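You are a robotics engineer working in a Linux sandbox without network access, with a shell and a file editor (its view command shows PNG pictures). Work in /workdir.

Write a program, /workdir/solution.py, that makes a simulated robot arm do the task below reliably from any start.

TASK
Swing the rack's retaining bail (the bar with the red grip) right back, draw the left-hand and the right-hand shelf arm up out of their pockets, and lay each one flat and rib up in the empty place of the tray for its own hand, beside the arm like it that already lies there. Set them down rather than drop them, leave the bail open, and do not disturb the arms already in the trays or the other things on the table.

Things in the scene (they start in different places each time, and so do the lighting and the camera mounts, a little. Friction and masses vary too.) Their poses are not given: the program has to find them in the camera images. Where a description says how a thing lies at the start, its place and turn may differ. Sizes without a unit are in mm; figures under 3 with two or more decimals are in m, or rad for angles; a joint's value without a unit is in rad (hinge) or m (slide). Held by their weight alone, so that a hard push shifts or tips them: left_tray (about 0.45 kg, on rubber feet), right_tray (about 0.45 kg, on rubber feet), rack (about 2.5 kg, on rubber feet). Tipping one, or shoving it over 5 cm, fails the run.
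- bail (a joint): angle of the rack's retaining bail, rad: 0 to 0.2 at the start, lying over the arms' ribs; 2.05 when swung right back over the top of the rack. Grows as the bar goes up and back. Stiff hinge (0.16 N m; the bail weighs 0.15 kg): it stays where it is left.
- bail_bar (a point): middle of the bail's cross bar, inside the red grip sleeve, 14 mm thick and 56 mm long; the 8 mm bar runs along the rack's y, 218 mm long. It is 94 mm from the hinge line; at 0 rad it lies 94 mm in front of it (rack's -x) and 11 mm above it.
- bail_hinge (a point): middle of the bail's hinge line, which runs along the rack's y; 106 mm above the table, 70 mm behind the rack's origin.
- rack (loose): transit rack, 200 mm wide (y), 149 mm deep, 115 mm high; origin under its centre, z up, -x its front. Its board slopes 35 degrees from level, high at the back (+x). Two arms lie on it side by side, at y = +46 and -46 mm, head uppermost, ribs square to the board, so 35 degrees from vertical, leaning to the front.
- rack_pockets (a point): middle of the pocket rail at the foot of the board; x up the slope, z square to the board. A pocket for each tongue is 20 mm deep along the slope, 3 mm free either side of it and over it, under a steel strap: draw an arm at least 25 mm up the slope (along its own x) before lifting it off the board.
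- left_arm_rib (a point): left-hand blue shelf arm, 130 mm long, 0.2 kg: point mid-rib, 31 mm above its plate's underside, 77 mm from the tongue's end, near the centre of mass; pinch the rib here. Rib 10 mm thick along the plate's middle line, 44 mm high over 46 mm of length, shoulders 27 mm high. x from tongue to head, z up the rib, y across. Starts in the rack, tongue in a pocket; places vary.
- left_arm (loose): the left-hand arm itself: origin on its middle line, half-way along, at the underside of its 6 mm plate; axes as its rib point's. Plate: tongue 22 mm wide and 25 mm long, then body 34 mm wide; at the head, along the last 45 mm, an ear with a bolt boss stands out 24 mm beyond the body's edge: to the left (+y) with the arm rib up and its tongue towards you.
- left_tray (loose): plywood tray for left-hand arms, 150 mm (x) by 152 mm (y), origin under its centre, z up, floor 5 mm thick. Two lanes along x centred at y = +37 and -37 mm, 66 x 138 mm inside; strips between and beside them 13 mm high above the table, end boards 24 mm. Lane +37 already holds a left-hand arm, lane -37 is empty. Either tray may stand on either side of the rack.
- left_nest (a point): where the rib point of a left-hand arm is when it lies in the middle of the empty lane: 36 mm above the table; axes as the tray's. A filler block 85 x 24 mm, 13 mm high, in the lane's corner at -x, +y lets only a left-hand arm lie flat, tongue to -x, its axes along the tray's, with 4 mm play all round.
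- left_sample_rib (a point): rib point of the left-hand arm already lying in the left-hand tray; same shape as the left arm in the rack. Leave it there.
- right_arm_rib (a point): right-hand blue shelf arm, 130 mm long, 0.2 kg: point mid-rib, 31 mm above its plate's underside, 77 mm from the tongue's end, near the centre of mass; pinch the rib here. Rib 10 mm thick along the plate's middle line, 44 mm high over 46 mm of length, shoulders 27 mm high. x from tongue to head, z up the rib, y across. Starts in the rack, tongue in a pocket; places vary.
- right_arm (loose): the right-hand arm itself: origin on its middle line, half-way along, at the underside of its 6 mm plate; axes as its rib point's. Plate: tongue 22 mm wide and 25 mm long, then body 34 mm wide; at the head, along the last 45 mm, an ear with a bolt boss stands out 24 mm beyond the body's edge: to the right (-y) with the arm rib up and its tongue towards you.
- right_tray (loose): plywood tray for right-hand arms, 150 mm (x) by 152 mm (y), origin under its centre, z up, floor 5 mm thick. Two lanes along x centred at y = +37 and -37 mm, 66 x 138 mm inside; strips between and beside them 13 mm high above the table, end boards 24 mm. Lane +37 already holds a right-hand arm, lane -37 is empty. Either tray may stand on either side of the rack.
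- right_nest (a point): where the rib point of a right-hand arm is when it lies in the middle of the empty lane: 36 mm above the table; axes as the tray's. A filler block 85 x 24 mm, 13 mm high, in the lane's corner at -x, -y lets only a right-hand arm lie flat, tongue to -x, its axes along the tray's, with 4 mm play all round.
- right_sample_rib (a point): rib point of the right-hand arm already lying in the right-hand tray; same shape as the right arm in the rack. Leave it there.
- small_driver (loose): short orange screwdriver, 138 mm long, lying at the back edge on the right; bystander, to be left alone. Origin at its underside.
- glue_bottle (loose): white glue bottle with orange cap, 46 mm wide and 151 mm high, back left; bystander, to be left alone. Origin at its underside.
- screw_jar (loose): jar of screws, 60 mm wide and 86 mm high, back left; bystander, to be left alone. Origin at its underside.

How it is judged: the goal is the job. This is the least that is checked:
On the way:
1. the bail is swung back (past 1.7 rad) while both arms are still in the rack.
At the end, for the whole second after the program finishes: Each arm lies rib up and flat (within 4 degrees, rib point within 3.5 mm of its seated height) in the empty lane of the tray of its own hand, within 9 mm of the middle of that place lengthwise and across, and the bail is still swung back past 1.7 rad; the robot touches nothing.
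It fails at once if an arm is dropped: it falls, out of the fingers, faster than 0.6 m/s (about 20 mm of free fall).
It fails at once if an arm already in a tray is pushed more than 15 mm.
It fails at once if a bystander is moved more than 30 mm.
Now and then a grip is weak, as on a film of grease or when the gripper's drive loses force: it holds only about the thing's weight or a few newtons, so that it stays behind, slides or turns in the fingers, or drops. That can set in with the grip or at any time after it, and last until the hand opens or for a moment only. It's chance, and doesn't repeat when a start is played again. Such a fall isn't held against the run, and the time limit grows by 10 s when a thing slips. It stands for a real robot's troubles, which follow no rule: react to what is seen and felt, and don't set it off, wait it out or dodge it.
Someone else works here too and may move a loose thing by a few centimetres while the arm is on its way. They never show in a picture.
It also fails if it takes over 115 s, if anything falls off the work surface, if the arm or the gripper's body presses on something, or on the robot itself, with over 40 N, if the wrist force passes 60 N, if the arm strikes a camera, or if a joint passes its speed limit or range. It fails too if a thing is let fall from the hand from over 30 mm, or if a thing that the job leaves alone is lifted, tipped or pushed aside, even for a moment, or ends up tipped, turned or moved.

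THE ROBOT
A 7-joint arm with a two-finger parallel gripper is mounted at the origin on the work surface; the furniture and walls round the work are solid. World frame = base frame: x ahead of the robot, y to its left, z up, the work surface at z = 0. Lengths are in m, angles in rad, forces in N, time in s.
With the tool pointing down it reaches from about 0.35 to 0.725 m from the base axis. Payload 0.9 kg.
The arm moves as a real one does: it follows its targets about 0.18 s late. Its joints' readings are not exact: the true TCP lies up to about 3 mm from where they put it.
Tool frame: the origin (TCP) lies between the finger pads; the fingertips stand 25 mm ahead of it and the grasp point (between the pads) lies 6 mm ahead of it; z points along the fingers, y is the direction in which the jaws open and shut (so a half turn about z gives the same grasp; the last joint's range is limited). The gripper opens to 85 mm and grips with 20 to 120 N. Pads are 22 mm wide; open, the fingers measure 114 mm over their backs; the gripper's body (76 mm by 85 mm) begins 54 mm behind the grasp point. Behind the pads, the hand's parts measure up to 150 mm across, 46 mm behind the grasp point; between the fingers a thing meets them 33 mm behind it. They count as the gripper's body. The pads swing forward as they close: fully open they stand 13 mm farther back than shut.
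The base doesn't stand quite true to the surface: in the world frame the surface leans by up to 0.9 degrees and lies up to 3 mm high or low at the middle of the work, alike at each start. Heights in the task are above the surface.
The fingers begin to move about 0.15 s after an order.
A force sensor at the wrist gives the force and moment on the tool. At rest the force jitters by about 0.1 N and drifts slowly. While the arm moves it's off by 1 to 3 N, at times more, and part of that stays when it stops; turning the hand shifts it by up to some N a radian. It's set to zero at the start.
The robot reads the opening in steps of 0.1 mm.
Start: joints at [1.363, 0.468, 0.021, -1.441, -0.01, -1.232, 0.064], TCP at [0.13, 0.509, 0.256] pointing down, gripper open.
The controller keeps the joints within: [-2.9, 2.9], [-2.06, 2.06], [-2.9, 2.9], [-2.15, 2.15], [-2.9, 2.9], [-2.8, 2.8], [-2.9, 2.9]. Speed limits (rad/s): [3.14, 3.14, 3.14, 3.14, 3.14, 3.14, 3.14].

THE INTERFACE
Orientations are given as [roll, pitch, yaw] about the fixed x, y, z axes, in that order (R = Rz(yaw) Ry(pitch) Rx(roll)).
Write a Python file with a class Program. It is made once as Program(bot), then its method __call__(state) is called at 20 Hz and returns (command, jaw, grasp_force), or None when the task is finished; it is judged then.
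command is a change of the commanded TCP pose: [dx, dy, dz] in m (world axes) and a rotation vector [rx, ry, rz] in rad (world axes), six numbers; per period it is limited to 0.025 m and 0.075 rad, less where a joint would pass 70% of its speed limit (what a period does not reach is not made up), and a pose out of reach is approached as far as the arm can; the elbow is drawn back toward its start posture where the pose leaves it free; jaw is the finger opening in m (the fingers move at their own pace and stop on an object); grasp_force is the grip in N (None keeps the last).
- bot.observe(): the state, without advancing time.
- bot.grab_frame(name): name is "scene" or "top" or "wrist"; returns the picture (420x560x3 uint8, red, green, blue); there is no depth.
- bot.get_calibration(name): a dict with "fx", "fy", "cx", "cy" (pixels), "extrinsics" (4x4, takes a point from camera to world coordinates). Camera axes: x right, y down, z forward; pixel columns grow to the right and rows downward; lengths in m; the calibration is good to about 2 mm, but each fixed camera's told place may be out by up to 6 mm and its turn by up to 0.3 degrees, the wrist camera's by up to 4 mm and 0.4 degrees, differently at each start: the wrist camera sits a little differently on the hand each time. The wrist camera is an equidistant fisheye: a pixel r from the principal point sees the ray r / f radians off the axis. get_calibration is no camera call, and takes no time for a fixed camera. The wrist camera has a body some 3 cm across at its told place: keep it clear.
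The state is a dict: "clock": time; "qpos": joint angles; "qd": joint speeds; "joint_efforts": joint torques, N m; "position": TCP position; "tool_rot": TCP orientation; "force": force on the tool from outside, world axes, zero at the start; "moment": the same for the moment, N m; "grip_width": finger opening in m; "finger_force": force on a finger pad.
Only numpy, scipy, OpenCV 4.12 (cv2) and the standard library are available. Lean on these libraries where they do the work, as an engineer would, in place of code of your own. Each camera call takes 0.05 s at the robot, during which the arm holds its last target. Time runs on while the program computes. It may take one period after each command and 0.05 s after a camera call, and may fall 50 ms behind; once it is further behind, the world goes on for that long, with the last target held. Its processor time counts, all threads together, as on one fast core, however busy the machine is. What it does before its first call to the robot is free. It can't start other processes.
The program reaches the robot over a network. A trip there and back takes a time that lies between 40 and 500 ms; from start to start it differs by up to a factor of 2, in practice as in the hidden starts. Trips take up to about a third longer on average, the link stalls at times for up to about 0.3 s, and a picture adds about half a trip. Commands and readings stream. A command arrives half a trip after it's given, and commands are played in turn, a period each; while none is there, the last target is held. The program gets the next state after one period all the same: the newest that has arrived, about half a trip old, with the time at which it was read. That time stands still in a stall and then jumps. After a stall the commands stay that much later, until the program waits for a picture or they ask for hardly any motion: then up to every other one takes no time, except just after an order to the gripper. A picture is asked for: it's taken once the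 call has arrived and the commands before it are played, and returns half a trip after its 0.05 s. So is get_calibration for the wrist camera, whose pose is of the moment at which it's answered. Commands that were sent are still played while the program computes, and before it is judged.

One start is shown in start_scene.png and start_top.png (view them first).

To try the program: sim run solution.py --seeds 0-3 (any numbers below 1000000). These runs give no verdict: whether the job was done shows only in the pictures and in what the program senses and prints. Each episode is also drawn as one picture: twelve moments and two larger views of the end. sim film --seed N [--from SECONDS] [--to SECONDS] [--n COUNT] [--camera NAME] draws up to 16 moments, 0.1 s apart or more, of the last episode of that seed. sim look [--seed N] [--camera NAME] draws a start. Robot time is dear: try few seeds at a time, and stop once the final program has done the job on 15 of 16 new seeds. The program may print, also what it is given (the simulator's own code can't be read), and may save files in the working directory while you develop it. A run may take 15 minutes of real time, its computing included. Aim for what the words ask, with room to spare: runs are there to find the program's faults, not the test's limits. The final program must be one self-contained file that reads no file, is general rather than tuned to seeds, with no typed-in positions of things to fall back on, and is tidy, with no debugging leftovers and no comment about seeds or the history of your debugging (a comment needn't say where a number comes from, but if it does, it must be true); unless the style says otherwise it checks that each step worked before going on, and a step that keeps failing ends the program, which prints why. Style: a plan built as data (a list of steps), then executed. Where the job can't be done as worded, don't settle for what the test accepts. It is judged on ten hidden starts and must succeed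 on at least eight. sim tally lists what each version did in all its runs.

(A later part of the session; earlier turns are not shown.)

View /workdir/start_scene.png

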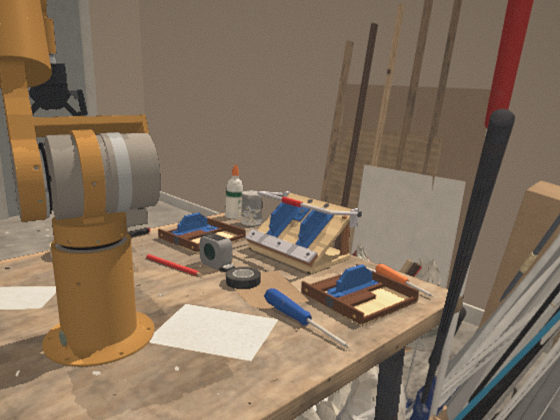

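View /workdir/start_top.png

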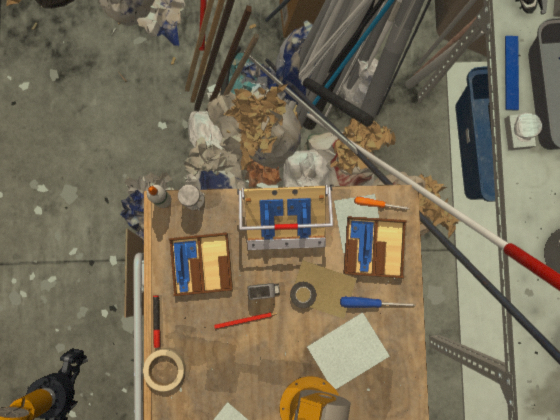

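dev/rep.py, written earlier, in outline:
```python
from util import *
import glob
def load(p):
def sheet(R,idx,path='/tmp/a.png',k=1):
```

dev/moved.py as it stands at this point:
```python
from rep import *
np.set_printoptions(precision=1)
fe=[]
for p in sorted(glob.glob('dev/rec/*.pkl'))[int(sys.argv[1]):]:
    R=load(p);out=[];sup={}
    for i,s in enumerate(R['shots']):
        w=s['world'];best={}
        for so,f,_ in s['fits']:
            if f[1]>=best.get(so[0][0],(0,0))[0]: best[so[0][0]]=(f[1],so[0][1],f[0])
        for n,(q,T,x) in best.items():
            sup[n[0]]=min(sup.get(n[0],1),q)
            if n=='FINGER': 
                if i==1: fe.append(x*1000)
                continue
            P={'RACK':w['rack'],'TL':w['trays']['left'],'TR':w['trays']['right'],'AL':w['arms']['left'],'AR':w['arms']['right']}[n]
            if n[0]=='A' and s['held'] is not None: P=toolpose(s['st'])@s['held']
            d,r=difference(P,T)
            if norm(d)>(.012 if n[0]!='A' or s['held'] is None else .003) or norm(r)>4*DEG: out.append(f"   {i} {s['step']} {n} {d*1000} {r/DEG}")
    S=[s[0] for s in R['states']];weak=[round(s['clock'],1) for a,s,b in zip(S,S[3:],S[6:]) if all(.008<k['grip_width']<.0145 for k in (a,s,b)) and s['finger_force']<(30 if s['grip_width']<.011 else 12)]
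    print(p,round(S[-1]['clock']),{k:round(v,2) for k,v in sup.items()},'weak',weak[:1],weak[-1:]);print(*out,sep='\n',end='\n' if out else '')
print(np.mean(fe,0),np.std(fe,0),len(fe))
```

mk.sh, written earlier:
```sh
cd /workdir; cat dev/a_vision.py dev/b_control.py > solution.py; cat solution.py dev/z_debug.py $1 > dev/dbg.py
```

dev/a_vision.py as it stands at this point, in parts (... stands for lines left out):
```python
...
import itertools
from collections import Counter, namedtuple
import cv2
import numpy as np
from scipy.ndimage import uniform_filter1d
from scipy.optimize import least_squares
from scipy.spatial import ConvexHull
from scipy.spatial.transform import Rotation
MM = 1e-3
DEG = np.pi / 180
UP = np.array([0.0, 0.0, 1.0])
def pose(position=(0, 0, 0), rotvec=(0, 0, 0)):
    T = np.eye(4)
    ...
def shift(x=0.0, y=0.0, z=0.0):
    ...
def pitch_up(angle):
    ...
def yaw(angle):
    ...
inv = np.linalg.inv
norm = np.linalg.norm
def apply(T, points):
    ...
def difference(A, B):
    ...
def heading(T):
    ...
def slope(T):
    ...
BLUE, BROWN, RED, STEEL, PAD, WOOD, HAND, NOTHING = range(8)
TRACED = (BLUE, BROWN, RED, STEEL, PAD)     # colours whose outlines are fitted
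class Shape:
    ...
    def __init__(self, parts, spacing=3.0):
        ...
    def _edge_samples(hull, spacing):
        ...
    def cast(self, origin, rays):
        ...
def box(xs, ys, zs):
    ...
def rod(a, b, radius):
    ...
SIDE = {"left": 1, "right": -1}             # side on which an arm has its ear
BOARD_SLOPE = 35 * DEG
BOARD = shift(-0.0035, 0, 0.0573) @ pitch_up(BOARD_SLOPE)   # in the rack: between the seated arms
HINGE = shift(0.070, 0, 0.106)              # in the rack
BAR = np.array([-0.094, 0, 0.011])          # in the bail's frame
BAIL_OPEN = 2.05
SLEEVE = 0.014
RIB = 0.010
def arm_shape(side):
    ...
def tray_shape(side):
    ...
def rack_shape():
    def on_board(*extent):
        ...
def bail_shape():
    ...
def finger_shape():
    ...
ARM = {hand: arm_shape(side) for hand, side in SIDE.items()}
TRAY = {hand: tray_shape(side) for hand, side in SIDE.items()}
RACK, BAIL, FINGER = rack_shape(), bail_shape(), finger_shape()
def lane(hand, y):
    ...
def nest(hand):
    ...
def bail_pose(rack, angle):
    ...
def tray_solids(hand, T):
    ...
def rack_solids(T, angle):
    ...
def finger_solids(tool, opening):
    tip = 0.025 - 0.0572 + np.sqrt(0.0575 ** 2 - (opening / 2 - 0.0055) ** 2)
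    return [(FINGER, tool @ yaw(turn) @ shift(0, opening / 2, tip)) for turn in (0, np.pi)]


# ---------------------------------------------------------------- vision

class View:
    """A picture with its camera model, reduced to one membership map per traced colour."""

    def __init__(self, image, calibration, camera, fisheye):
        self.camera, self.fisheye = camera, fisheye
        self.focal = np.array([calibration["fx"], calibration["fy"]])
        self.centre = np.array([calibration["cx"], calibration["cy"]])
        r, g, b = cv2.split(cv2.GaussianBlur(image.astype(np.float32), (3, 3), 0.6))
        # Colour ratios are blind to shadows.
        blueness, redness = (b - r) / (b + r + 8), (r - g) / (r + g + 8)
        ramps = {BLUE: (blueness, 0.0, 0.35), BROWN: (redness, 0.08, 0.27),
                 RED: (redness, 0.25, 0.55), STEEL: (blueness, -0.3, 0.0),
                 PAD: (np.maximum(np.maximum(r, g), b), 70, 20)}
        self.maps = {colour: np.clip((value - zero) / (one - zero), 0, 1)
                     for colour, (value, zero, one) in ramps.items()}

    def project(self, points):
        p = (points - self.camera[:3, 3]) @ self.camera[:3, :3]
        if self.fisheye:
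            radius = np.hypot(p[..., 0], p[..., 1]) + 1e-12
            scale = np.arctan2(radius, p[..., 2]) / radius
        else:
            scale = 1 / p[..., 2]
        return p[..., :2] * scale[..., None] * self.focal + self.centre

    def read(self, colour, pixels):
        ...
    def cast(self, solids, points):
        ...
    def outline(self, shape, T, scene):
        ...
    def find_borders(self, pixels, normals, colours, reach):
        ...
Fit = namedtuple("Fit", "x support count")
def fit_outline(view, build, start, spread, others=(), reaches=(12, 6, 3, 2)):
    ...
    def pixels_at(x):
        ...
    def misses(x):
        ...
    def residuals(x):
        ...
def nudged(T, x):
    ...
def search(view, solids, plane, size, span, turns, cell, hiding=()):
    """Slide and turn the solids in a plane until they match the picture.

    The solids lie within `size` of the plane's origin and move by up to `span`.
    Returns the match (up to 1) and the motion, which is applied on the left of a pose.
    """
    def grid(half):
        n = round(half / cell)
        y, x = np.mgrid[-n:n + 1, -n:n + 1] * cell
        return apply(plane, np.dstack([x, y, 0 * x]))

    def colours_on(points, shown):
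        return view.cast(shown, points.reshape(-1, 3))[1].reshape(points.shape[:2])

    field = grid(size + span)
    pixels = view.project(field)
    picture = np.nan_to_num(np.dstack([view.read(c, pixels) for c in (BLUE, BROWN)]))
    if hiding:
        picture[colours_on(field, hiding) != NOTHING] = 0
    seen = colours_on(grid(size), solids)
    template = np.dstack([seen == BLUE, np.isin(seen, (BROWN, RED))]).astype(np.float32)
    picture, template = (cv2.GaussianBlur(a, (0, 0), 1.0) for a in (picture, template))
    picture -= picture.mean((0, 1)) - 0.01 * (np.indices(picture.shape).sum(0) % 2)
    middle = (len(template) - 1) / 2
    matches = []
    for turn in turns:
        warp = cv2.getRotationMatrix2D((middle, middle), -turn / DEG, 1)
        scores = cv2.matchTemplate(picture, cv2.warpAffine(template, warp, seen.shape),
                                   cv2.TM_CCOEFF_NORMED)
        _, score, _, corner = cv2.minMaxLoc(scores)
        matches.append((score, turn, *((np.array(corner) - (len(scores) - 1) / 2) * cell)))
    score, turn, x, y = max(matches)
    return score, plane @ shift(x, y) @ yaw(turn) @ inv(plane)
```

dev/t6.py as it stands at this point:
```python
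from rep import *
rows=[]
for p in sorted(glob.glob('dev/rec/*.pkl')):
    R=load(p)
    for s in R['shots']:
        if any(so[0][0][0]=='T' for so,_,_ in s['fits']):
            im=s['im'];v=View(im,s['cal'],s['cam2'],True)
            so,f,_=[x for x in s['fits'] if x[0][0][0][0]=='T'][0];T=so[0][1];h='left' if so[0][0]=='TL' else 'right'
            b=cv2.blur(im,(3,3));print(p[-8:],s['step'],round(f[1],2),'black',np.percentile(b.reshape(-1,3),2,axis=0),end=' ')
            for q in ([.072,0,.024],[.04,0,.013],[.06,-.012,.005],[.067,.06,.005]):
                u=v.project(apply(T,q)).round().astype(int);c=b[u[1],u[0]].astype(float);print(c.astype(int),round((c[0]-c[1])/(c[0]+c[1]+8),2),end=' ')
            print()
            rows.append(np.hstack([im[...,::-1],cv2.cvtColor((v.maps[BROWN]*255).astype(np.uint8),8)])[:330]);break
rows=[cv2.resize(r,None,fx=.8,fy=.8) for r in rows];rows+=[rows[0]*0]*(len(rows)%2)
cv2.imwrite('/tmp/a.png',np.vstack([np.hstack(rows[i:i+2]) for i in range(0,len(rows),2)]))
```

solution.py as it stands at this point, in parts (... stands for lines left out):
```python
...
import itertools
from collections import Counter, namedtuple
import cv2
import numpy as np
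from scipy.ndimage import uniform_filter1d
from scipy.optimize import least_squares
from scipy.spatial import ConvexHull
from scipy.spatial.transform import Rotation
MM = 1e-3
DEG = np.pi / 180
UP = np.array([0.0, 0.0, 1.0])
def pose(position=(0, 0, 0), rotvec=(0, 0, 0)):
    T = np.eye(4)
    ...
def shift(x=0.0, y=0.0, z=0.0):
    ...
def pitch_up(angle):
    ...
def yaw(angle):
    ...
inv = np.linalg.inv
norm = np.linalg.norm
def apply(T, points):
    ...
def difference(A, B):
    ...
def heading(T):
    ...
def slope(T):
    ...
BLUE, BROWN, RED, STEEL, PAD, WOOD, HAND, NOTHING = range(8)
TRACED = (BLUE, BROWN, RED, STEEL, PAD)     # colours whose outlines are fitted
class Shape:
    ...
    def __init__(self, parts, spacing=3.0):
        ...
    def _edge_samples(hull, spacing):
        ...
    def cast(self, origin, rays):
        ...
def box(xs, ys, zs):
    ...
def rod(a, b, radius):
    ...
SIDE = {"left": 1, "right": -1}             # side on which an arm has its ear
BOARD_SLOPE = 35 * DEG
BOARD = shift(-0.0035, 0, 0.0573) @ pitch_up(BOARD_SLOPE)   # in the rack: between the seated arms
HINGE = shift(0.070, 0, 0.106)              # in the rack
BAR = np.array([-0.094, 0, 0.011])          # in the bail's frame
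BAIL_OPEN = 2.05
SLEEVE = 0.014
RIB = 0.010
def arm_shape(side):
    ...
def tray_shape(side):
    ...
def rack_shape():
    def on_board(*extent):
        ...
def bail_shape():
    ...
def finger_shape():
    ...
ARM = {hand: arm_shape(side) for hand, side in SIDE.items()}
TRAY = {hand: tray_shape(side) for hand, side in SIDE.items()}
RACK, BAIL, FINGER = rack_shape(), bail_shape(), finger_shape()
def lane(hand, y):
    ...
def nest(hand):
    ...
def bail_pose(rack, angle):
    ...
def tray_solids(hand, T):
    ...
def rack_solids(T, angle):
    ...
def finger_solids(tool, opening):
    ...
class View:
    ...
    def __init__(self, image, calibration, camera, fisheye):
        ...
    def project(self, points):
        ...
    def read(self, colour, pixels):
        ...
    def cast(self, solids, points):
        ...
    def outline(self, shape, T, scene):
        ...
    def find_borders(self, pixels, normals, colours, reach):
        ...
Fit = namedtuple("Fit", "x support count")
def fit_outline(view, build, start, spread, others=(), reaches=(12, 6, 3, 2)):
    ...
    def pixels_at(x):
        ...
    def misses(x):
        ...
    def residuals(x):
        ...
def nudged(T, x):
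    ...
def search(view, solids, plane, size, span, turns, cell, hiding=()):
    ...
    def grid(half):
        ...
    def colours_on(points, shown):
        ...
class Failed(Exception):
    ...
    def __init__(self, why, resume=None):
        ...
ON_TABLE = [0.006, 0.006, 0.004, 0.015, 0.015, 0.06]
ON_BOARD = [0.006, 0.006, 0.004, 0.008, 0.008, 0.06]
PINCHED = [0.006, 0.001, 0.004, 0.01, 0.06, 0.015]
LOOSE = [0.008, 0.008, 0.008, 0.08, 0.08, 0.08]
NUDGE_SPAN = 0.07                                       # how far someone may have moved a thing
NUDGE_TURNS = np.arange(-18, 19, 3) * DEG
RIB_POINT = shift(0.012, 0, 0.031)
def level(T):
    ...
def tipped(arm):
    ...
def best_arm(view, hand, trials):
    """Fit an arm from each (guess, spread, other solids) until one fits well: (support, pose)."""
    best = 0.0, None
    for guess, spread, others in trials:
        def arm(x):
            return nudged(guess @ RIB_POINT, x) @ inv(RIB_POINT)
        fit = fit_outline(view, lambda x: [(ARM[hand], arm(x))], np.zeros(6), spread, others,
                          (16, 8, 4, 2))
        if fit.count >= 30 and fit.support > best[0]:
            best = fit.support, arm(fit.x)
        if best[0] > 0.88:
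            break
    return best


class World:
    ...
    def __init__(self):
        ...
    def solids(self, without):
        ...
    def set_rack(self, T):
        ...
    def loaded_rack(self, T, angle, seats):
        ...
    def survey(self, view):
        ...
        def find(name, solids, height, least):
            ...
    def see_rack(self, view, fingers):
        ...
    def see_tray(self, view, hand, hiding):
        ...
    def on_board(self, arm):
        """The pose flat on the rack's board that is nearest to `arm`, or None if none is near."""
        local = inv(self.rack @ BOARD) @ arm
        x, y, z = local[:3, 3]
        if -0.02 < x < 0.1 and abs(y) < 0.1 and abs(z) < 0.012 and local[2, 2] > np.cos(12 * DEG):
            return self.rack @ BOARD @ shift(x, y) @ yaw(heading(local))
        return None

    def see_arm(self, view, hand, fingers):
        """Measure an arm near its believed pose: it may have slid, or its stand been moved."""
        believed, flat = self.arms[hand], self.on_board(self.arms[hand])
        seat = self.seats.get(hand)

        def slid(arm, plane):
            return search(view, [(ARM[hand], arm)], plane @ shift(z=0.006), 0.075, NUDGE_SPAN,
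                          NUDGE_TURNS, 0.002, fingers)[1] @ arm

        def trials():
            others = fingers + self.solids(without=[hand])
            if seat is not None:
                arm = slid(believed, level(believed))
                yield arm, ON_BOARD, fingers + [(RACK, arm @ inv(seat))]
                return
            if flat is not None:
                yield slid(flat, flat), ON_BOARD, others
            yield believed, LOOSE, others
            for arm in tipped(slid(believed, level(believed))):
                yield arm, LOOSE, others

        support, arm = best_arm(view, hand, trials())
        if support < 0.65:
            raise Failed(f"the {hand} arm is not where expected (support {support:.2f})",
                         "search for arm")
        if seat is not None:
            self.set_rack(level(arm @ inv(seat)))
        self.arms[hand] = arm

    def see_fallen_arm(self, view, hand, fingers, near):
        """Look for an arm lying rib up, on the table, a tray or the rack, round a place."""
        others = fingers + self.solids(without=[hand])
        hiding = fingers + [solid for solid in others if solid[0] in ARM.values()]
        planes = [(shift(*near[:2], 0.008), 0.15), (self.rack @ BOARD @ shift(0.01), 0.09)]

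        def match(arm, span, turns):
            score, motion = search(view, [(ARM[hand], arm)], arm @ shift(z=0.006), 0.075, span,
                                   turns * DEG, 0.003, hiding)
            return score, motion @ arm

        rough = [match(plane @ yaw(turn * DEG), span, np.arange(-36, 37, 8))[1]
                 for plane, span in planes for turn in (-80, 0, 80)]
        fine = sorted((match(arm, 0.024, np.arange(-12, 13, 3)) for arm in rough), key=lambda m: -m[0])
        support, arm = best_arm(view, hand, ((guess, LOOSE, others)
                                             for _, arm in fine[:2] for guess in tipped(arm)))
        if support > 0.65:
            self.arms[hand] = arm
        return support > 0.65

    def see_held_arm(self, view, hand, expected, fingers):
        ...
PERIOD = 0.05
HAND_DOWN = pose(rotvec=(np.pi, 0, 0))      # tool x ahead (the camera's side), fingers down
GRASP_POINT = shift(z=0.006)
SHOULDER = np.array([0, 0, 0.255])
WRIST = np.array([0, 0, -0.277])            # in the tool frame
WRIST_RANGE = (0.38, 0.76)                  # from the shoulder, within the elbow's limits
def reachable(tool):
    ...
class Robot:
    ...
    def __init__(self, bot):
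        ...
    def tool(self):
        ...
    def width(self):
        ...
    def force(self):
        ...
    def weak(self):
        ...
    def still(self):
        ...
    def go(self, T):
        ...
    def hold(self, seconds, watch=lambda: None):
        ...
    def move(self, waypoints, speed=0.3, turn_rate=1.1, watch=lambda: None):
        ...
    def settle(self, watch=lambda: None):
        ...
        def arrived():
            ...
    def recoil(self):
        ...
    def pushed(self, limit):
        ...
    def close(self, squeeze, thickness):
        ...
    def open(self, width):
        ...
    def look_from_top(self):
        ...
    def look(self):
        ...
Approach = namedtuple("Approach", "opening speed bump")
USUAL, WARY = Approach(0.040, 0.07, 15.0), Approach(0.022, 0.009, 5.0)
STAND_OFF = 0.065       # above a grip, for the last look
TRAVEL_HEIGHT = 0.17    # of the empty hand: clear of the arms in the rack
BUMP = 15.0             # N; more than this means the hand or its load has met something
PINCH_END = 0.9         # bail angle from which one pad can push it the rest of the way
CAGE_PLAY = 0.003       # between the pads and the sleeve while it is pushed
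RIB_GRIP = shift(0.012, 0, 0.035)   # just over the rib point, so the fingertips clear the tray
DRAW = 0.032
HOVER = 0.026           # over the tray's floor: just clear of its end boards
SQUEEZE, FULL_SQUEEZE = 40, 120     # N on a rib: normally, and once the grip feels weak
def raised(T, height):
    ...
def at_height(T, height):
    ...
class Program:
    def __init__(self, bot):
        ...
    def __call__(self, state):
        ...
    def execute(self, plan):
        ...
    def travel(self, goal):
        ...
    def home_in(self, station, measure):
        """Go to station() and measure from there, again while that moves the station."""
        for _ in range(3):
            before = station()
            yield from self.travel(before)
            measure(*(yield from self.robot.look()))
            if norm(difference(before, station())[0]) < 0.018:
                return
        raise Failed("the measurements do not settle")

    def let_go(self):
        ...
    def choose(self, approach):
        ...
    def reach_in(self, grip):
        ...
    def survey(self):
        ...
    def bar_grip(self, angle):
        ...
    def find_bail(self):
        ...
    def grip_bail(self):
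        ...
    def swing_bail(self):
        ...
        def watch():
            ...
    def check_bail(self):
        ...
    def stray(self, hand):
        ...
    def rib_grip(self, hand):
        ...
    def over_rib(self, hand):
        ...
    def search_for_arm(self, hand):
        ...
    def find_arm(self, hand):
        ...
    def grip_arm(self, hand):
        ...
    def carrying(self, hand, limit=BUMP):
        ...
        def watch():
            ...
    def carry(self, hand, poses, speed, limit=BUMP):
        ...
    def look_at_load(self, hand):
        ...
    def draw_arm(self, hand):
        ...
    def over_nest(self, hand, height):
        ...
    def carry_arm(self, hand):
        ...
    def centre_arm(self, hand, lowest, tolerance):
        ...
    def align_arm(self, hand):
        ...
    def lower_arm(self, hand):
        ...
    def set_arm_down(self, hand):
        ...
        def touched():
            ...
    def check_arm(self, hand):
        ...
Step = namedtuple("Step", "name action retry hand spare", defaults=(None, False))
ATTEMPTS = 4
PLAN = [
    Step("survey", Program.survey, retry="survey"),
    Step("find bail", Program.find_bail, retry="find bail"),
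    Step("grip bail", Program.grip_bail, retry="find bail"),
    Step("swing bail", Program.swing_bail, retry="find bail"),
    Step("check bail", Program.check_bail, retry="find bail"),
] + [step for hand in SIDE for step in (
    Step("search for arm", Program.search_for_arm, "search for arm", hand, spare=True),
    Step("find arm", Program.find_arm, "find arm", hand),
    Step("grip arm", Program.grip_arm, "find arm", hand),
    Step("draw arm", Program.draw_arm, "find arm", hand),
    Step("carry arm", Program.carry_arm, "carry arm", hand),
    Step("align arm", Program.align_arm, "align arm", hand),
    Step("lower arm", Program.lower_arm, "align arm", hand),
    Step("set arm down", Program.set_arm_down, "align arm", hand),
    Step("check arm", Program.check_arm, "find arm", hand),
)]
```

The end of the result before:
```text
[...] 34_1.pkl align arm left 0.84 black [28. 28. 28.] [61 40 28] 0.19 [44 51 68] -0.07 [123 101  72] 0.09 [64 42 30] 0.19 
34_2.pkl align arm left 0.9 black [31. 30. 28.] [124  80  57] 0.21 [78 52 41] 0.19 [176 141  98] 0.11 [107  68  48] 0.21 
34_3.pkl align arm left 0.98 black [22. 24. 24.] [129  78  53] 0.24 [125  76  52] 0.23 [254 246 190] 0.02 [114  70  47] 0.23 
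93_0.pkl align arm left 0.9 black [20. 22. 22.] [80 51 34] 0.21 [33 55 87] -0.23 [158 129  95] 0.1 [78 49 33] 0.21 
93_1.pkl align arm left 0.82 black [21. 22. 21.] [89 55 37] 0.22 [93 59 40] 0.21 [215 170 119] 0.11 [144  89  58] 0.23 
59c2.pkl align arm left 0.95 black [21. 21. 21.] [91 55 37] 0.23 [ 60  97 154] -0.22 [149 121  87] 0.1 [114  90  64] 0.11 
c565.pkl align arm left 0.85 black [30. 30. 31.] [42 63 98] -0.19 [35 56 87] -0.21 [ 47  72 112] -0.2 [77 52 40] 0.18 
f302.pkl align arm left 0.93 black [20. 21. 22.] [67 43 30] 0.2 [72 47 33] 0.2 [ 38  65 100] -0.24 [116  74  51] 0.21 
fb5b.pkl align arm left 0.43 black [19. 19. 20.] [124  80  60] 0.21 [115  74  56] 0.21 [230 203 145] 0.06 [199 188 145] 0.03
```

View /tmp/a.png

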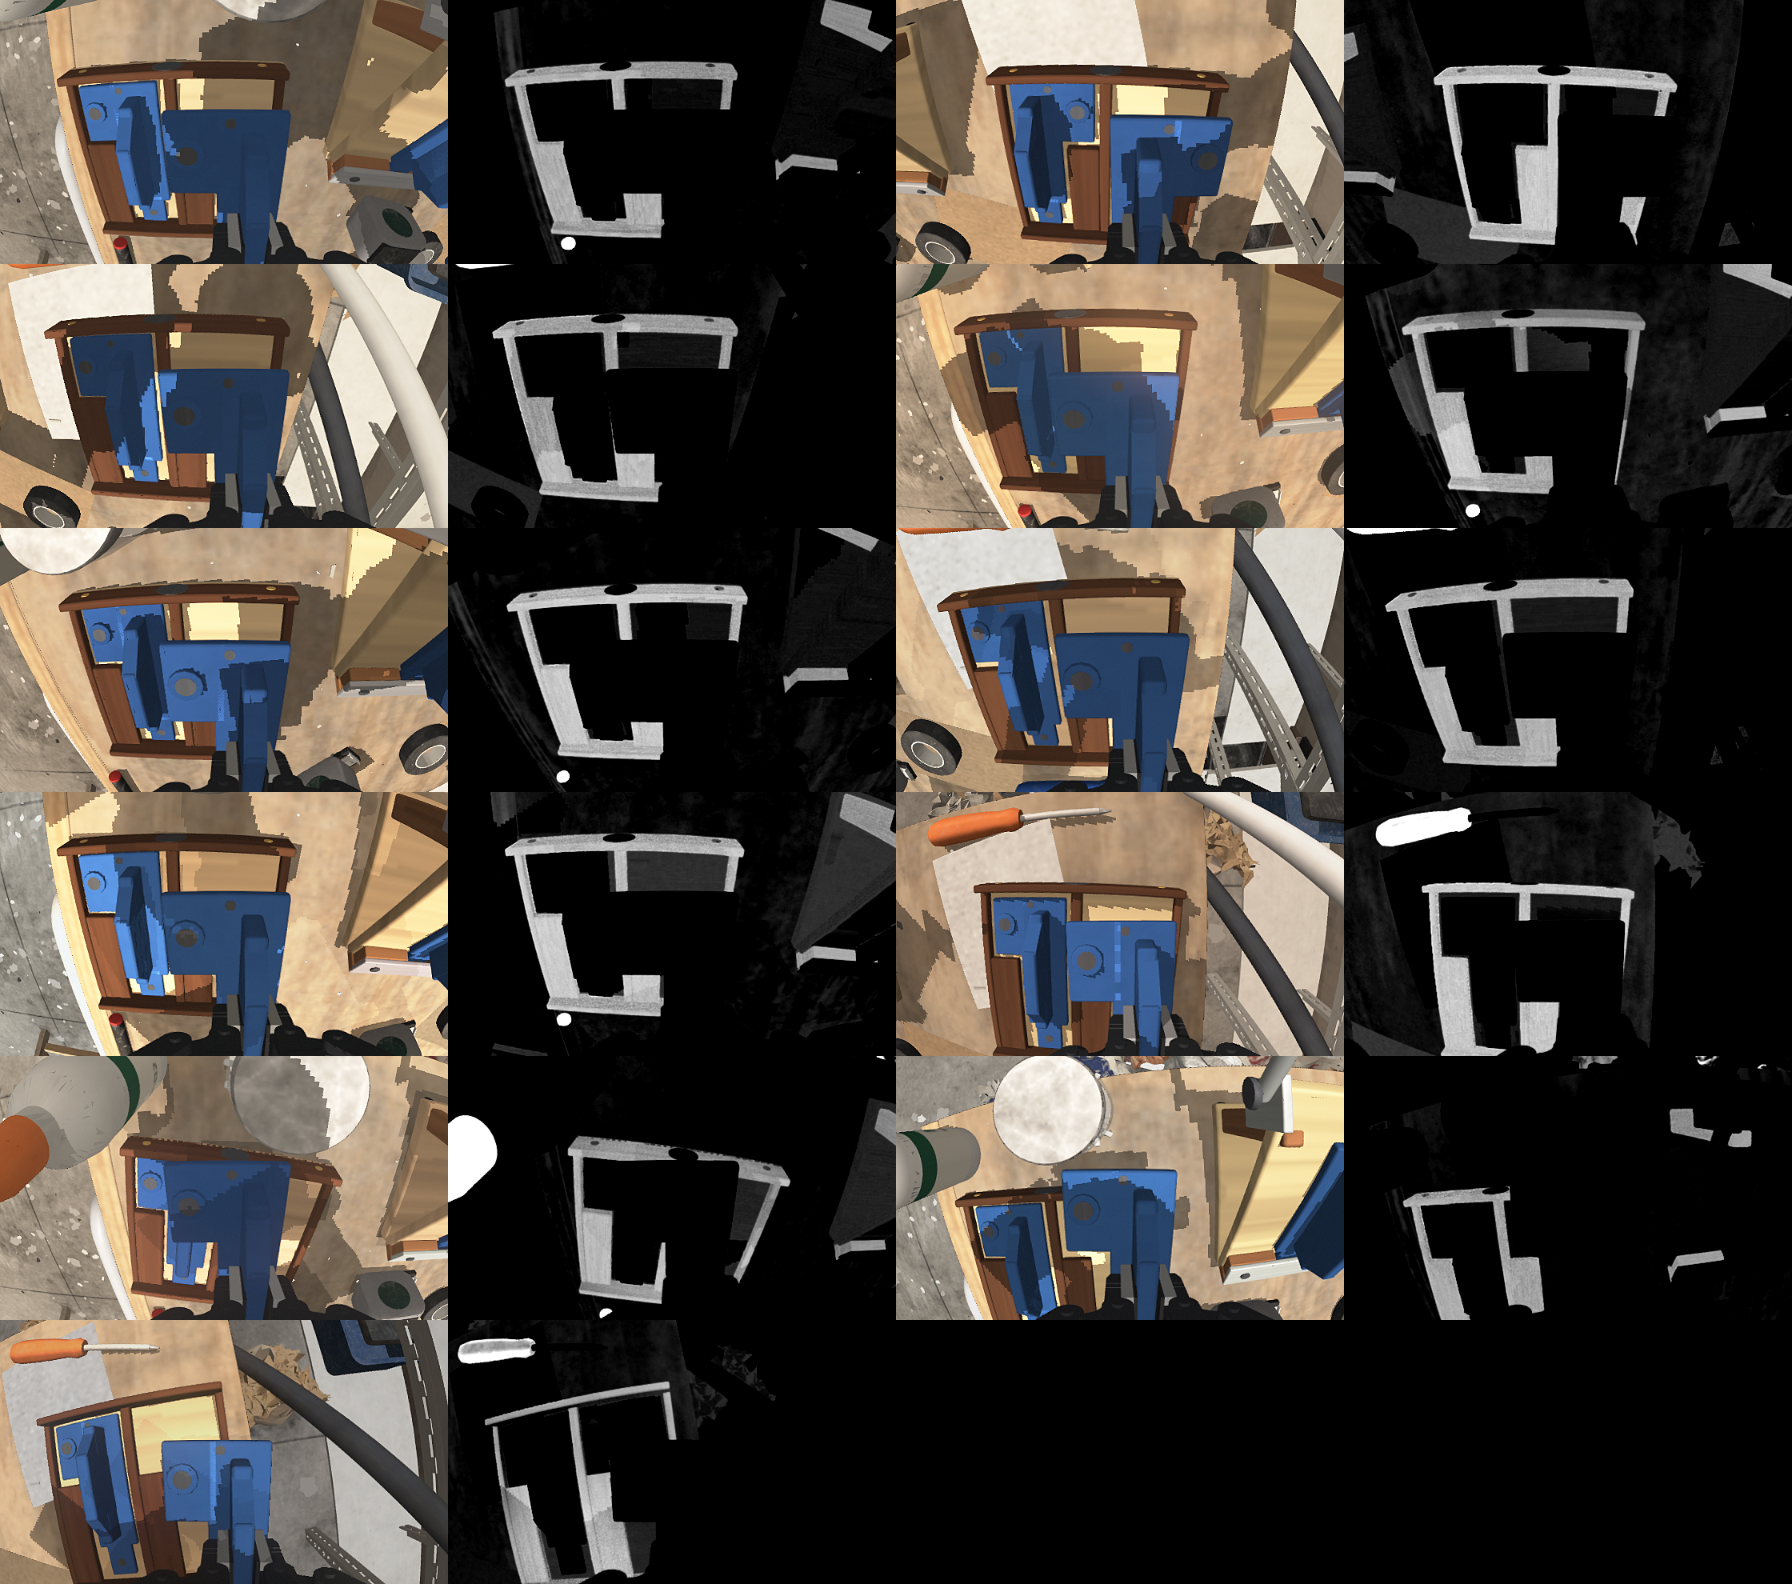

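```bash
cd /workdir && python3 -c "
import sys;sys.path.insert(0,'dev')
from rep import *
R=load(glob.glob('dev/rec/*fb5b.pkl')[0]);s=R['shots'][9];im=s['im'];v=View(im,s['cal'],s['cam2'],True)
a=np.hstack([im[60:350,20:320,::-1],cv2.cvtColor((v.maps[BROWN]*255).astype(np.uint8),8)[60:350,20:320]])
cv2.imwrite('/tmp/a.png',cv2.resize(a,None,fx=3.2,fy=3.2,interpolation=cv2.INTER_NEAREST))
print(im[150,150:178].tolist());print(im[92:116,200].tolist())
"
```

View /tmp/a.png

```text
[[56, 78, 117], [31, 35, 56], [116, 116, 96], [255, 255, 183], [159, 130, 92], [100, 60, 46], [121, 77, 56], [116, 75, 55], [114, 74, 57], [114, 75, 57], [116, 75, 57], [115, 75, 56], [115, 74, 55], [118, 76, 56], [108, 70, 52], [86, 58, 45], [59, 49, 42], [51, 41, 35], [60, 47, 36], [250, 228, 162], [237, 221, 157], [230, 212, 152], [231, 213, 154], [230, 213, 154], [231, 214, 154], [230, 214, 154], [231, 215, 155], [230, 215, 154]]
[[138, 90, 63], [137, 88, 61], [140, 90, 63], [127, 83, 58], [112, 75, 52], [69, 55, 38], [62, 52, 39], [65, 53, 38], [65, 54, 39], [67, 55, 40], [62, 51, 37], [60, 48, 35], [151, 119, 86], [242, 219, 156], [235, 221, 158], [231, 217, 156], [230, 216, 154], [231, 216, 154], [231, 217, 155], [231, 218, 157], [231, 218, 156], [230, 216, 154], [230, 216, 153], [231, 215, 153]]
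```

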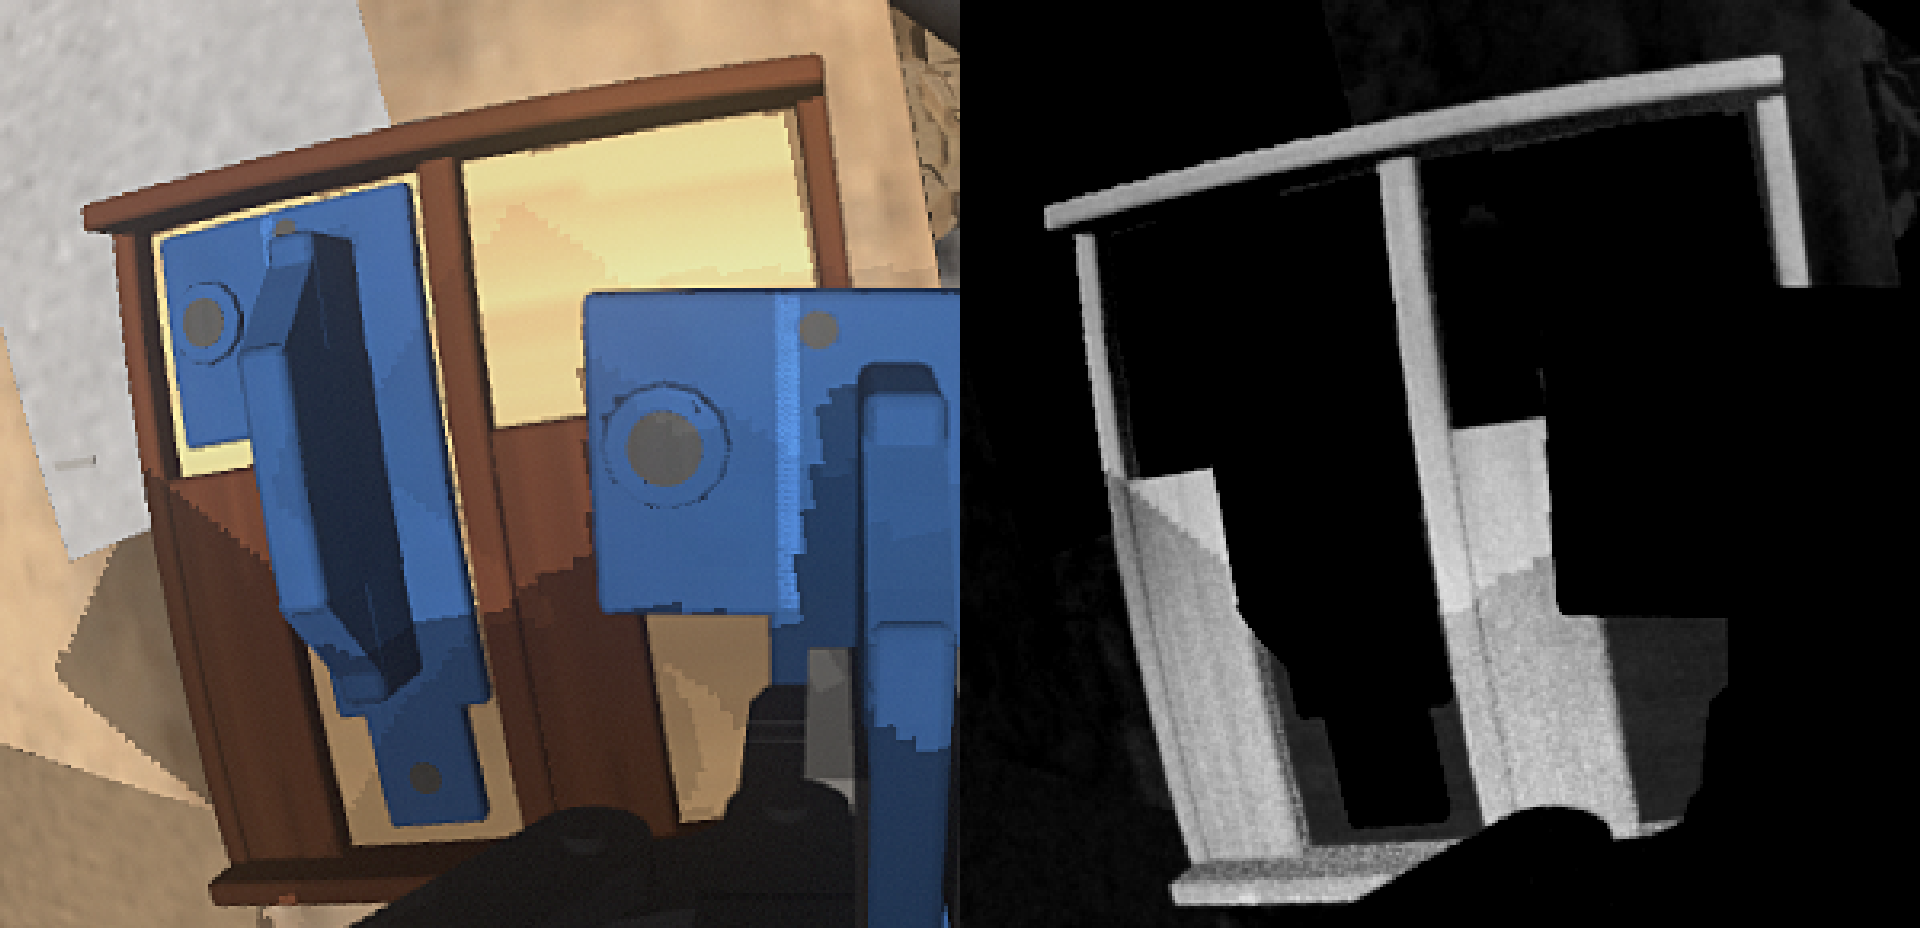

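```bash
cd /workdir && python3 - <<'E'
s=open('dev/a_vision.py').read()
def rep(a,b):
    global s
    assert s.count(a)==1,a
    s=s.replace(a,b)
a=s.index("        ramps = {BLUE");b=s.index("    def project(")
s=s[:a]+'''        blue, ruddy = ramp(blueness, 0, 0.35), ramp(redness, 0.08, 0.27)
        # Glare off a tray's pale floor drains the colour of its walls, but they stay dark.
        dark = ramp(np.log(g + 1), np.log(190), np.log(50)) * ramp(blueness, 0.05, -0.1)
        self.maps = {BLUE: blue, BROWN: 0.55 * ruddy + 0.45 * dark, RED: ramp(redness, 0.25, 0.55),
                     STEEL: ramp(blueness, -0.3, 0), PAD: ramp(np.maximum(np.maximum(r, g), b), 70, 20)}
        self.tints = np.dstack([blue, ruddy])

'''+s[b:]
rep('''class View:''','''def ramp(value, zero, one):
    return np.clip((value - zero) / (one - zero), 0, 1).astype(np.float32)


class View:''')
rep('''    pixels = view.project(field)
    picture = np.nan_to_num(np.dstack([view.read(c, pixels) for c in (BLUE, BROWN)]))
''','''    picture = cv2.remap(view.tints, view.project(field).astype(np.float32), None, cv2.INTER_LINEAR)
''')
rep('''    picture -= picture.mean((0, 1)) - 0.01 * (np.indices(picture.shape).sum(0) % 2)
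''','''    picture[::2] += 0.01                    # the normalised match is undefined on blank patches
''')
open('dev/a_vision.py','w').write(s)
s=open('dev/b_control.py').read()
rep('''        if fit.count >= 30 and fit.support > best[0]:''','''        if fit.count >= 30 and fit.support > best[0] + 0.07:''')
rep('''    """Fit an arm from each (guess, spread, other solids) until one fits well: (support, pose)."""''','''    """Fit an arm from each (guess, spread, other solids), likeliest first, until one fits well.

    Returns the support and the pose.
    """''')
open('dev/b_control.py','w').write(s)
E
sh dev/mk.sh; cat > dev/t7.py <<'E'
import sys;sys.path.insert(0,'/workdir')
from rep import load,show,toolpose,time,glob
import solution as S
from solution import *
np.set_printoptions(precision=1)
rng=np.random.default_rng(0);last=[];_f=S.fit_outline
def ff(*a,**k):
    r=_f(*a,**k);last.append(r);return r
S.fit_outline=ff
def jolt(T,r=.05):
    a=rng.uniform(0,6.28);return T@shift(r*np.cos(a),r*np.sin(a))@yaw(rng.uniform(-.25,.25))
bad=n=0;sup=[];dd=[]
for p in sorted(glob.glob('dev/rec/*.pkl'))[int(sys.argv[1]):]:
    R=load(p)
    for i,s in enumerate(R['shots']):
        fits={so[0][0]:(so,f) for so,f,_ in sorted(s['fits'],key=lambda x:x[1][1])}
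        if not s['fisheye']: continue
        v=View(s['im'],s['cal'],s.get('cam2',s['cam']),True);fs=finger_solids(toolpose(s['st']),s['st']['grip_width'])
        for k,(so,f) in fits.items():
            ref=so[0][1];h='left' if k[-1]=='L' else 'right'
            for trial in range(3):
                w=World();w.__dict__={a:(dict(b) if isinstance(b,dict) else b) for a,b in s['world'].items()}
                try:
                    if k[0]=='T':
                        A=fits['A'+k[1]][0][0][1];w.trays[h]=jolt(level(ref)) if trial else w.trays[h];w.see_tray(v,h,fs+[(ARM[h],A)]);got=w.trays[h]
                        if not trial: sup.append((last[-1].support,f[1]))
                    elif k=='RACK':
                        w.set_rack(jolt(level(ref)) if trial else w.rack);w.see_rack(v,fs);got=w.rack
                    elif k[0]=='A' and h in w.seats and s['step'].startswith('find'):
                        w.set_rack(jolt(w.rack) if trial else w.rack);w.see_arm(v,h,fs);got=w.arms[h]
                    else: break
                    d,r=difference(ref,got);n+=1
                    if k[0]=='T': dd.append(d*1000)
                    if norm(d)>.002 or norm(r)>1.5*DEG: bad+=1;print(p[-8:],i,s['step'],k,trial,d*1000,r/DEG,round(last[-1].support,2))
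                except Failed as e: bad+=1;n+=1;print(p[-8:],i,s['step'],k,trial,e)
print(bad,n,'tray support new/old min',np.min(sup,0).round(2).tolist(),'mean',np.mean(sup,0).round(2).tolist(),np.mean(dd,0),np.std(dd,0))
E
python3 dev/t7.py 0
```

```text
5418.pkl 3 find arm left AL 2 [ 0.5  0.1 -0.2] [1.5 0.  1. ] 0.99
5418.pkl 8 find arm right AR 1 [-0.  -0.2 -2.3] [2.7 0.7 0.7] 0.91
34_0.pkl 3 find arm left AL 2 [1.  0.3 0.7] [4.1 0.3 2.7] 0.88
34_1.pkl 3 find arm left AL 2 [-0.   0.2 -2.1] [2.9 0.1 2. ] 0.82
34_1.pkl 8 find arm right AR 2 [ 0.1 -0.1 -2.2] [3.2 0.4 1.2] 0.94
34_2.pkl 3 find arm left AL 1 [0.6 0.2 0. ] [2.1 0.1 1.4] 0.9
34_2.pkl 3 find arm left AL 2 [1.1 0.3 0.6] [4.4 0.6 2.9] 0.87
34_2.pkl 8 find arm right AR 2 [-0.3  0.2  0.9] [2.4 0.1 1.5] 0.89
34_3.pkl 3 find arm left AL 2 [1.2 0.1 0.7] [ 3.8 -0.4  2.7] 0.83
34_3.pkl 8 find arm right AR 2 [-0.3  0.6  2.5] [2.9 0.2 1.5] 0.89
93_0.pkl 3 find arm left AL 1 [1.  0.3 0.1] [3.8 0.4 2.6] 0.89
93_0.pkl 8 find arm right AR 2 [0.  0.1 0.9] [1.4 0.3 0.9] 0.96
93_1.pkl 3 find arm left AL 1 [0.9 0.2 0. ] [ 2.5 -0.2  1.6] 0.91
93_1.pkl 8 find arm right AR 1 [ 1.2 -0.3 -1.1] [-2.6  0.8 -1.8] 0.95
59c2.pkl 3 find arm left AL 1 [1.3 0.2 1.3] [4.7 0.1 3.4] 0.88
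59c2.pkl 3 find arm left AL 2 [1.1 0.2 0.2] [3.5 0.1 2.4] 0.87
59c2.pkl 11 find arm right AR 1 [-0.2  0.2  1.5] [ 1.9 -0.1  1.3] 0.94
d1f4.pkl 3 find arm left AL 1 [ 0.8  0.1 -0.3] [ 2.4 -0.1  1.6] 0.94
d1f4.pkl 3 find arm left AL 2 [ 0.6  0.  -0.4] [ 1.6 -0.1  1. ] 0.96
c565.pkl 4 find arm left AL 1 [ 0.2  0.1 -2. ] [ 4.2 -0.1  3.1] 0.78
c565.pkl 4 find arm left AL 2 [-0.1 -0.1  0.7] [-2.   0.1 -1.3] 0.95
c565.pkl 13 find arm right AR 1 [-0.4  0.3  1.4] [ 2.  -0.   1.3] 0.9
c565.pkl 13 find arm right AR 2 [ 0.6 -0.4 -2. ] [-3.2  0.4 -2.2] 0.86
f302.pkl 16 find arm right AR 1 [ 0.  -0.1 -1.5] [2.5 0.2 0.9] 0.97
f302.pkl 16 find arm right AR 2 [-0.2  0.2  1.1] [ 2.  -0.   1.2] 0.92
86a8.pkl 4 find arm left AL 1 [-0.8 -0.  -2.1] [ 0.3 -0.3  0.2] 0.85
86a8.pkl 4 find arm left AL 2 [0.6 0.1 1.2] [2.6 0.1 1.8] 0.89
fb5b.pkl 4 find arm left AL 2 [-0.6 -0.   0.5] [-1.6  0.1 -1.1] 0.95
28 342 tray support new/old min [0.83, 0.43] mean [0.94, 0.9] [-0.1 -0.  -0. ] [0.2 0.1 0.3]
```

```bash
cd /workdir && python3 - <<'E'
s=open('dev/b_control.py').read()
def rep(a,b):
    global s
    assert s.count(a)==1,a
    s=s.replace(a,b)
rep('''        def arm(x):
            return nudged(guess @ RIB_POINT, x) @ inv(RIB_POINT)
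''','''        axes = level(guess @ RIB_POINT) if spread is IN_POCKET else guess @ RIB_POINT

        def arm(x):
            return nudged(axes, x) @ inv(axes) @ guess

''')
rep('''LOOSE = [''','''IN_POCKET = [0.008, 0.008, 0.004, 0.01, 0.008, 0.1]     # in level axes: it turns with the rack
LOOSE = [''')
rep('''yield arm, ON_BOARD, fingers + [(RACK, arm @ inv(seat))]''','''yield arm, IN_POCKET, fingers + [(RACK, arm @ inv(seat))]''')
rep('''            if norm(difference(before, station())[0]) < 0.018:
''','''            moved, turned = map(norm, difference(before, station()))
            if moved < 0.018 and turned < 6 * DEG:
''')
open('dev/b_control.py','w').write(s)
E
sh dev/mk.sh; python3 dev/t7.py 0
```

```text
d1f4.pkl 3 find arm left AL 1 [1.5 0.2 2. ] [-0.2  0.1 -0.3] 0.96
86a8.pkl 4 find arm left AL 0 [-0.7 -0.1  0.6] [-1.8 -0.1 -1.1] 0.94
86a8.pkl 4 find arm left AL 1 [-1.1 -0.2 -0.4] [-1.8 -0.4 -1.1] 0.92
86a8.pkl 4 find arm left AL 2 [-0.8 -0.1  1. ] [-1.9 -0.2 -1.2] 0.93
4 342 tray support new/old min [0.83, 0.43] mean [0.94, 0.9] [-0.1 -0.  -0. ] [0.2 0.1 0.3]
```

```bash
cd /workdir && python3 - <<'E'
s=open('dev/b_control.py').read()
a=s.index("    def see_arm(");b=s.index("    def see_fallen_arm(")
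s=s[:a]+'''    def see_arm(self, view, hand, fingers):
        """Measure an arm near its believed pose: it may have slid, or its stand been moved."""
        def slid(arm, plane):
            return search(view, [(ARM[hand], arm)], plane @ shift(z=0.006), 0.075, NUDGE_SPAN,
                          NUDGE_TURNS, 0.002, fingers)[1] @ arm

        def trials(believed, flat, others):
            if flat is not None:
                yield slid(flat, flat), ON_BOARD, others
            yield believed, LOOSE, others
            for arm in tipped(slid(believed, level(believed))):
                yield arm, LOOSE, others

        if hand in self.seats:
            rough, to_rack = slid(self.arms[hand], level(self.arms[hand])), inv(self.seats[hand])
            if norm(difference(self.arms[hand], rough)[0]) > 0.008:     # the rack has been moved
                support, arm = best_arm(view, hand, [(rough, IN_POCKET, fingers + [(RACK, rough @ to_rack)])])
                if support > 0.65:
                    self.set_rack(level(arm @ to_rack))
        support, arm = best_arm(view, hand, trials(self.arms[hand], self.on_board(self.arms[hand]),
                                                   fingers + self.solids(without=[hand])))
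        if support < 0.65:
            raise Failed(f"the {hand} arm is not where expected (support {support:.2f})",
                         "search for arm")
        self.arms[hand] = arm

'''+s[b:]
open('dev/b_control.py','w').write(s)
E
sh dev/mk.sh; python3 dev/t7.py 0;  sim run dev/dbg.py --seeds 20-27; python3 dev/moved.py -8
```

```text
86a8.pkl 4 find arm left AL 0 [-0.7 -0.1  0.6] [-1.6 -0.1 -1. ] 0.93
1 342 tray support new/old min [0.83, 0.43] mean [0.94, 0.9] [-0.1 -0.  -0. ] [0.2 0.1 0.3]
seed 20: ran (61.33 s, 1.87 s of it while the program computed)
  peaks (forces smoothed over 0.04 s; joint_speed as a share of its limit): {'wrist_N': 14.93, 'joint_speed': 0.36}
  printed:
    /workdir/dev/rec/1799216514_41e6.pkl
    Done: the bail is open and both arms were seen seated in their trays.
seed 21: ran (58.03 s, 1.87 s of it while the program computed)
  peaks (forces smoothed over 0.04 s; joint_speed as a share of its limit): {'wrist_N': 13.59, 'joint_speed': 0.37}
  printed:
    /workdir/dev/rec/1799216514_d491.pkl
    Done: the bail is open and both arms were seen seated in their trays.
seed 22: ran (58.21 s, 1.79 s of it while the program computed)
  peaks (forces smoothed over 0.04 s; joint_speed as a share of its limit): {'wrist_N': 11.39, 'joint_speed': 0.35}
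  printed:
    /workdir/dev/rec/1799216514_9e93.pkl
    Done: the bail is open and both arms were seen seated in their trays.
seed 23: ran (63.61 s, 1.9 s of it while the program computed)
  peaks (forces smoothed over 0.04 s; joint_speed as a share of its limit): {'wrist_N': 17.11, 'joint_speed': 0.43}
  printed:
    /workdir/dev/rec/1799216514_25db.pkl
    Done: the bail is open and both arms were seen seated in their trays.
seed 24: ran (58.71 s, 1.54 s of it while the program computed)
  peaks (forces smoothed over 0.04 s; joint_speed as a share of its limit): {'wrist_N': 11.12, 'joint_speed': 0.43}
  printed:
    /workdir/dev/rec/1799216571_6b26.pkl
    Done: the bail is open and both arms were seen seated in their trays.
seed 25: ran (65.06 s, 1.78 s of it while the program computed)
  peaks (forces smoothed over 0.04 s; joint_speed as a share of its limit): {'wrist_N': 15.58, 'joint_speed': 0.46}
  printed:
    /workdir/dev/rec/1799216572_9328.pkl
    Done: the bail is open and both arms were seen seated in their trays.
seed 26: ran (65.4 s, 2.38 s of it while the program computed)
  peaks (forces smoothed over 0.04 s; joint_speed as a share of its limit): {'wrist_N': 14.25, 'joint_speed': 0.4}
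  printed:
    /workdir/dev/rec/1799216574_e1cb.pkl
    24.6 s, draw arm left: the arm slid 34 mm and turned 2 degrees
    Done: the bail is open and both arms were seen seated in their trays.
seed 27: ran (62.02 s, 1.93 s of it while the program computed)
  peaks (forces smoothed over 0.04 s; joint_speed as a share of its limit): {'wrist_N': 14.24, 'joint_speed': 0.44}
  printed:
    /workdir/dev/rec/1799216576_60bc.pkl
    Done: the bail is open and both arms were seen seated in their trays.
seed 20 drawn, picture: /workdir/pics/film_23_20.png
seed 21 drawn, picture: /workdir/pics/film_23_21.png
seed 22 drawn, picture: /workdir/pics/film_23_22.png
seed 23 drawn, picture: /workdir/pics/film_23_23.png
seed 24 drawn, picture: /workdir/pics/film_23_24.png
seed 25 drawn, picture: /workdir/pics/film_23_25.png
seed 26 drawn, picture: /workdir/pics/film_23_26.png
seed 27 drawn, picture: /workdir/pics/film_23_27.png
8 run
dev/rec/1799216514_25db.pkl 61 {'F': 0.91, 'R': 0.84, 'A': 0.95, 'T': 0.92} weak [48.0] [48.1]
dev/rec/1799216514_41e6.pkl 59 {'F': 0.88, 'R': 0.82, 'A': 0.94, 'T': 0.86} weak [] []
dev/rec/1799216514_9e93.pkl 56 {'F': 0.91, 'R': 0.82, 'A': 0.92, 'T': 0.89} weak [] []
dev/rec/1799216514_d491.pkl 56 {'F': 0.91, 'R': 0.84, 'A': 0.95, 'T': 0.91} weak [] []
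dev/rec/1799216571_6b26.pkl 57 {'F': 0.88, 'R': 0.86, 'A': 0.97, 'T': 0.93} weak [] []
dev/rec/1799216572_9328.pkl 63 {'F': 0.91, 'R': 0.85, 'A': 0.97, 'T': 0.92} weak [] []
dev/rec/1799216574_e1cb.pkl 63 {'F': 0.9, 'R': 0.86, 'A': 0.96, 'T': 0.89} weak [22.8] [25.3]
   4 draw arm left AL [-24.4   3.7 -21.7] [ 0.1 -1.7 -0.3]
dev/rec/1799216576_60bc.pkl 60 {'F': 0.94, 'R': 0.82, 'A': 0.95, 'T': 0.83} weak [] []
[-0.6  0.2 -1.6] [1.9 1.6 1.6] 8
```

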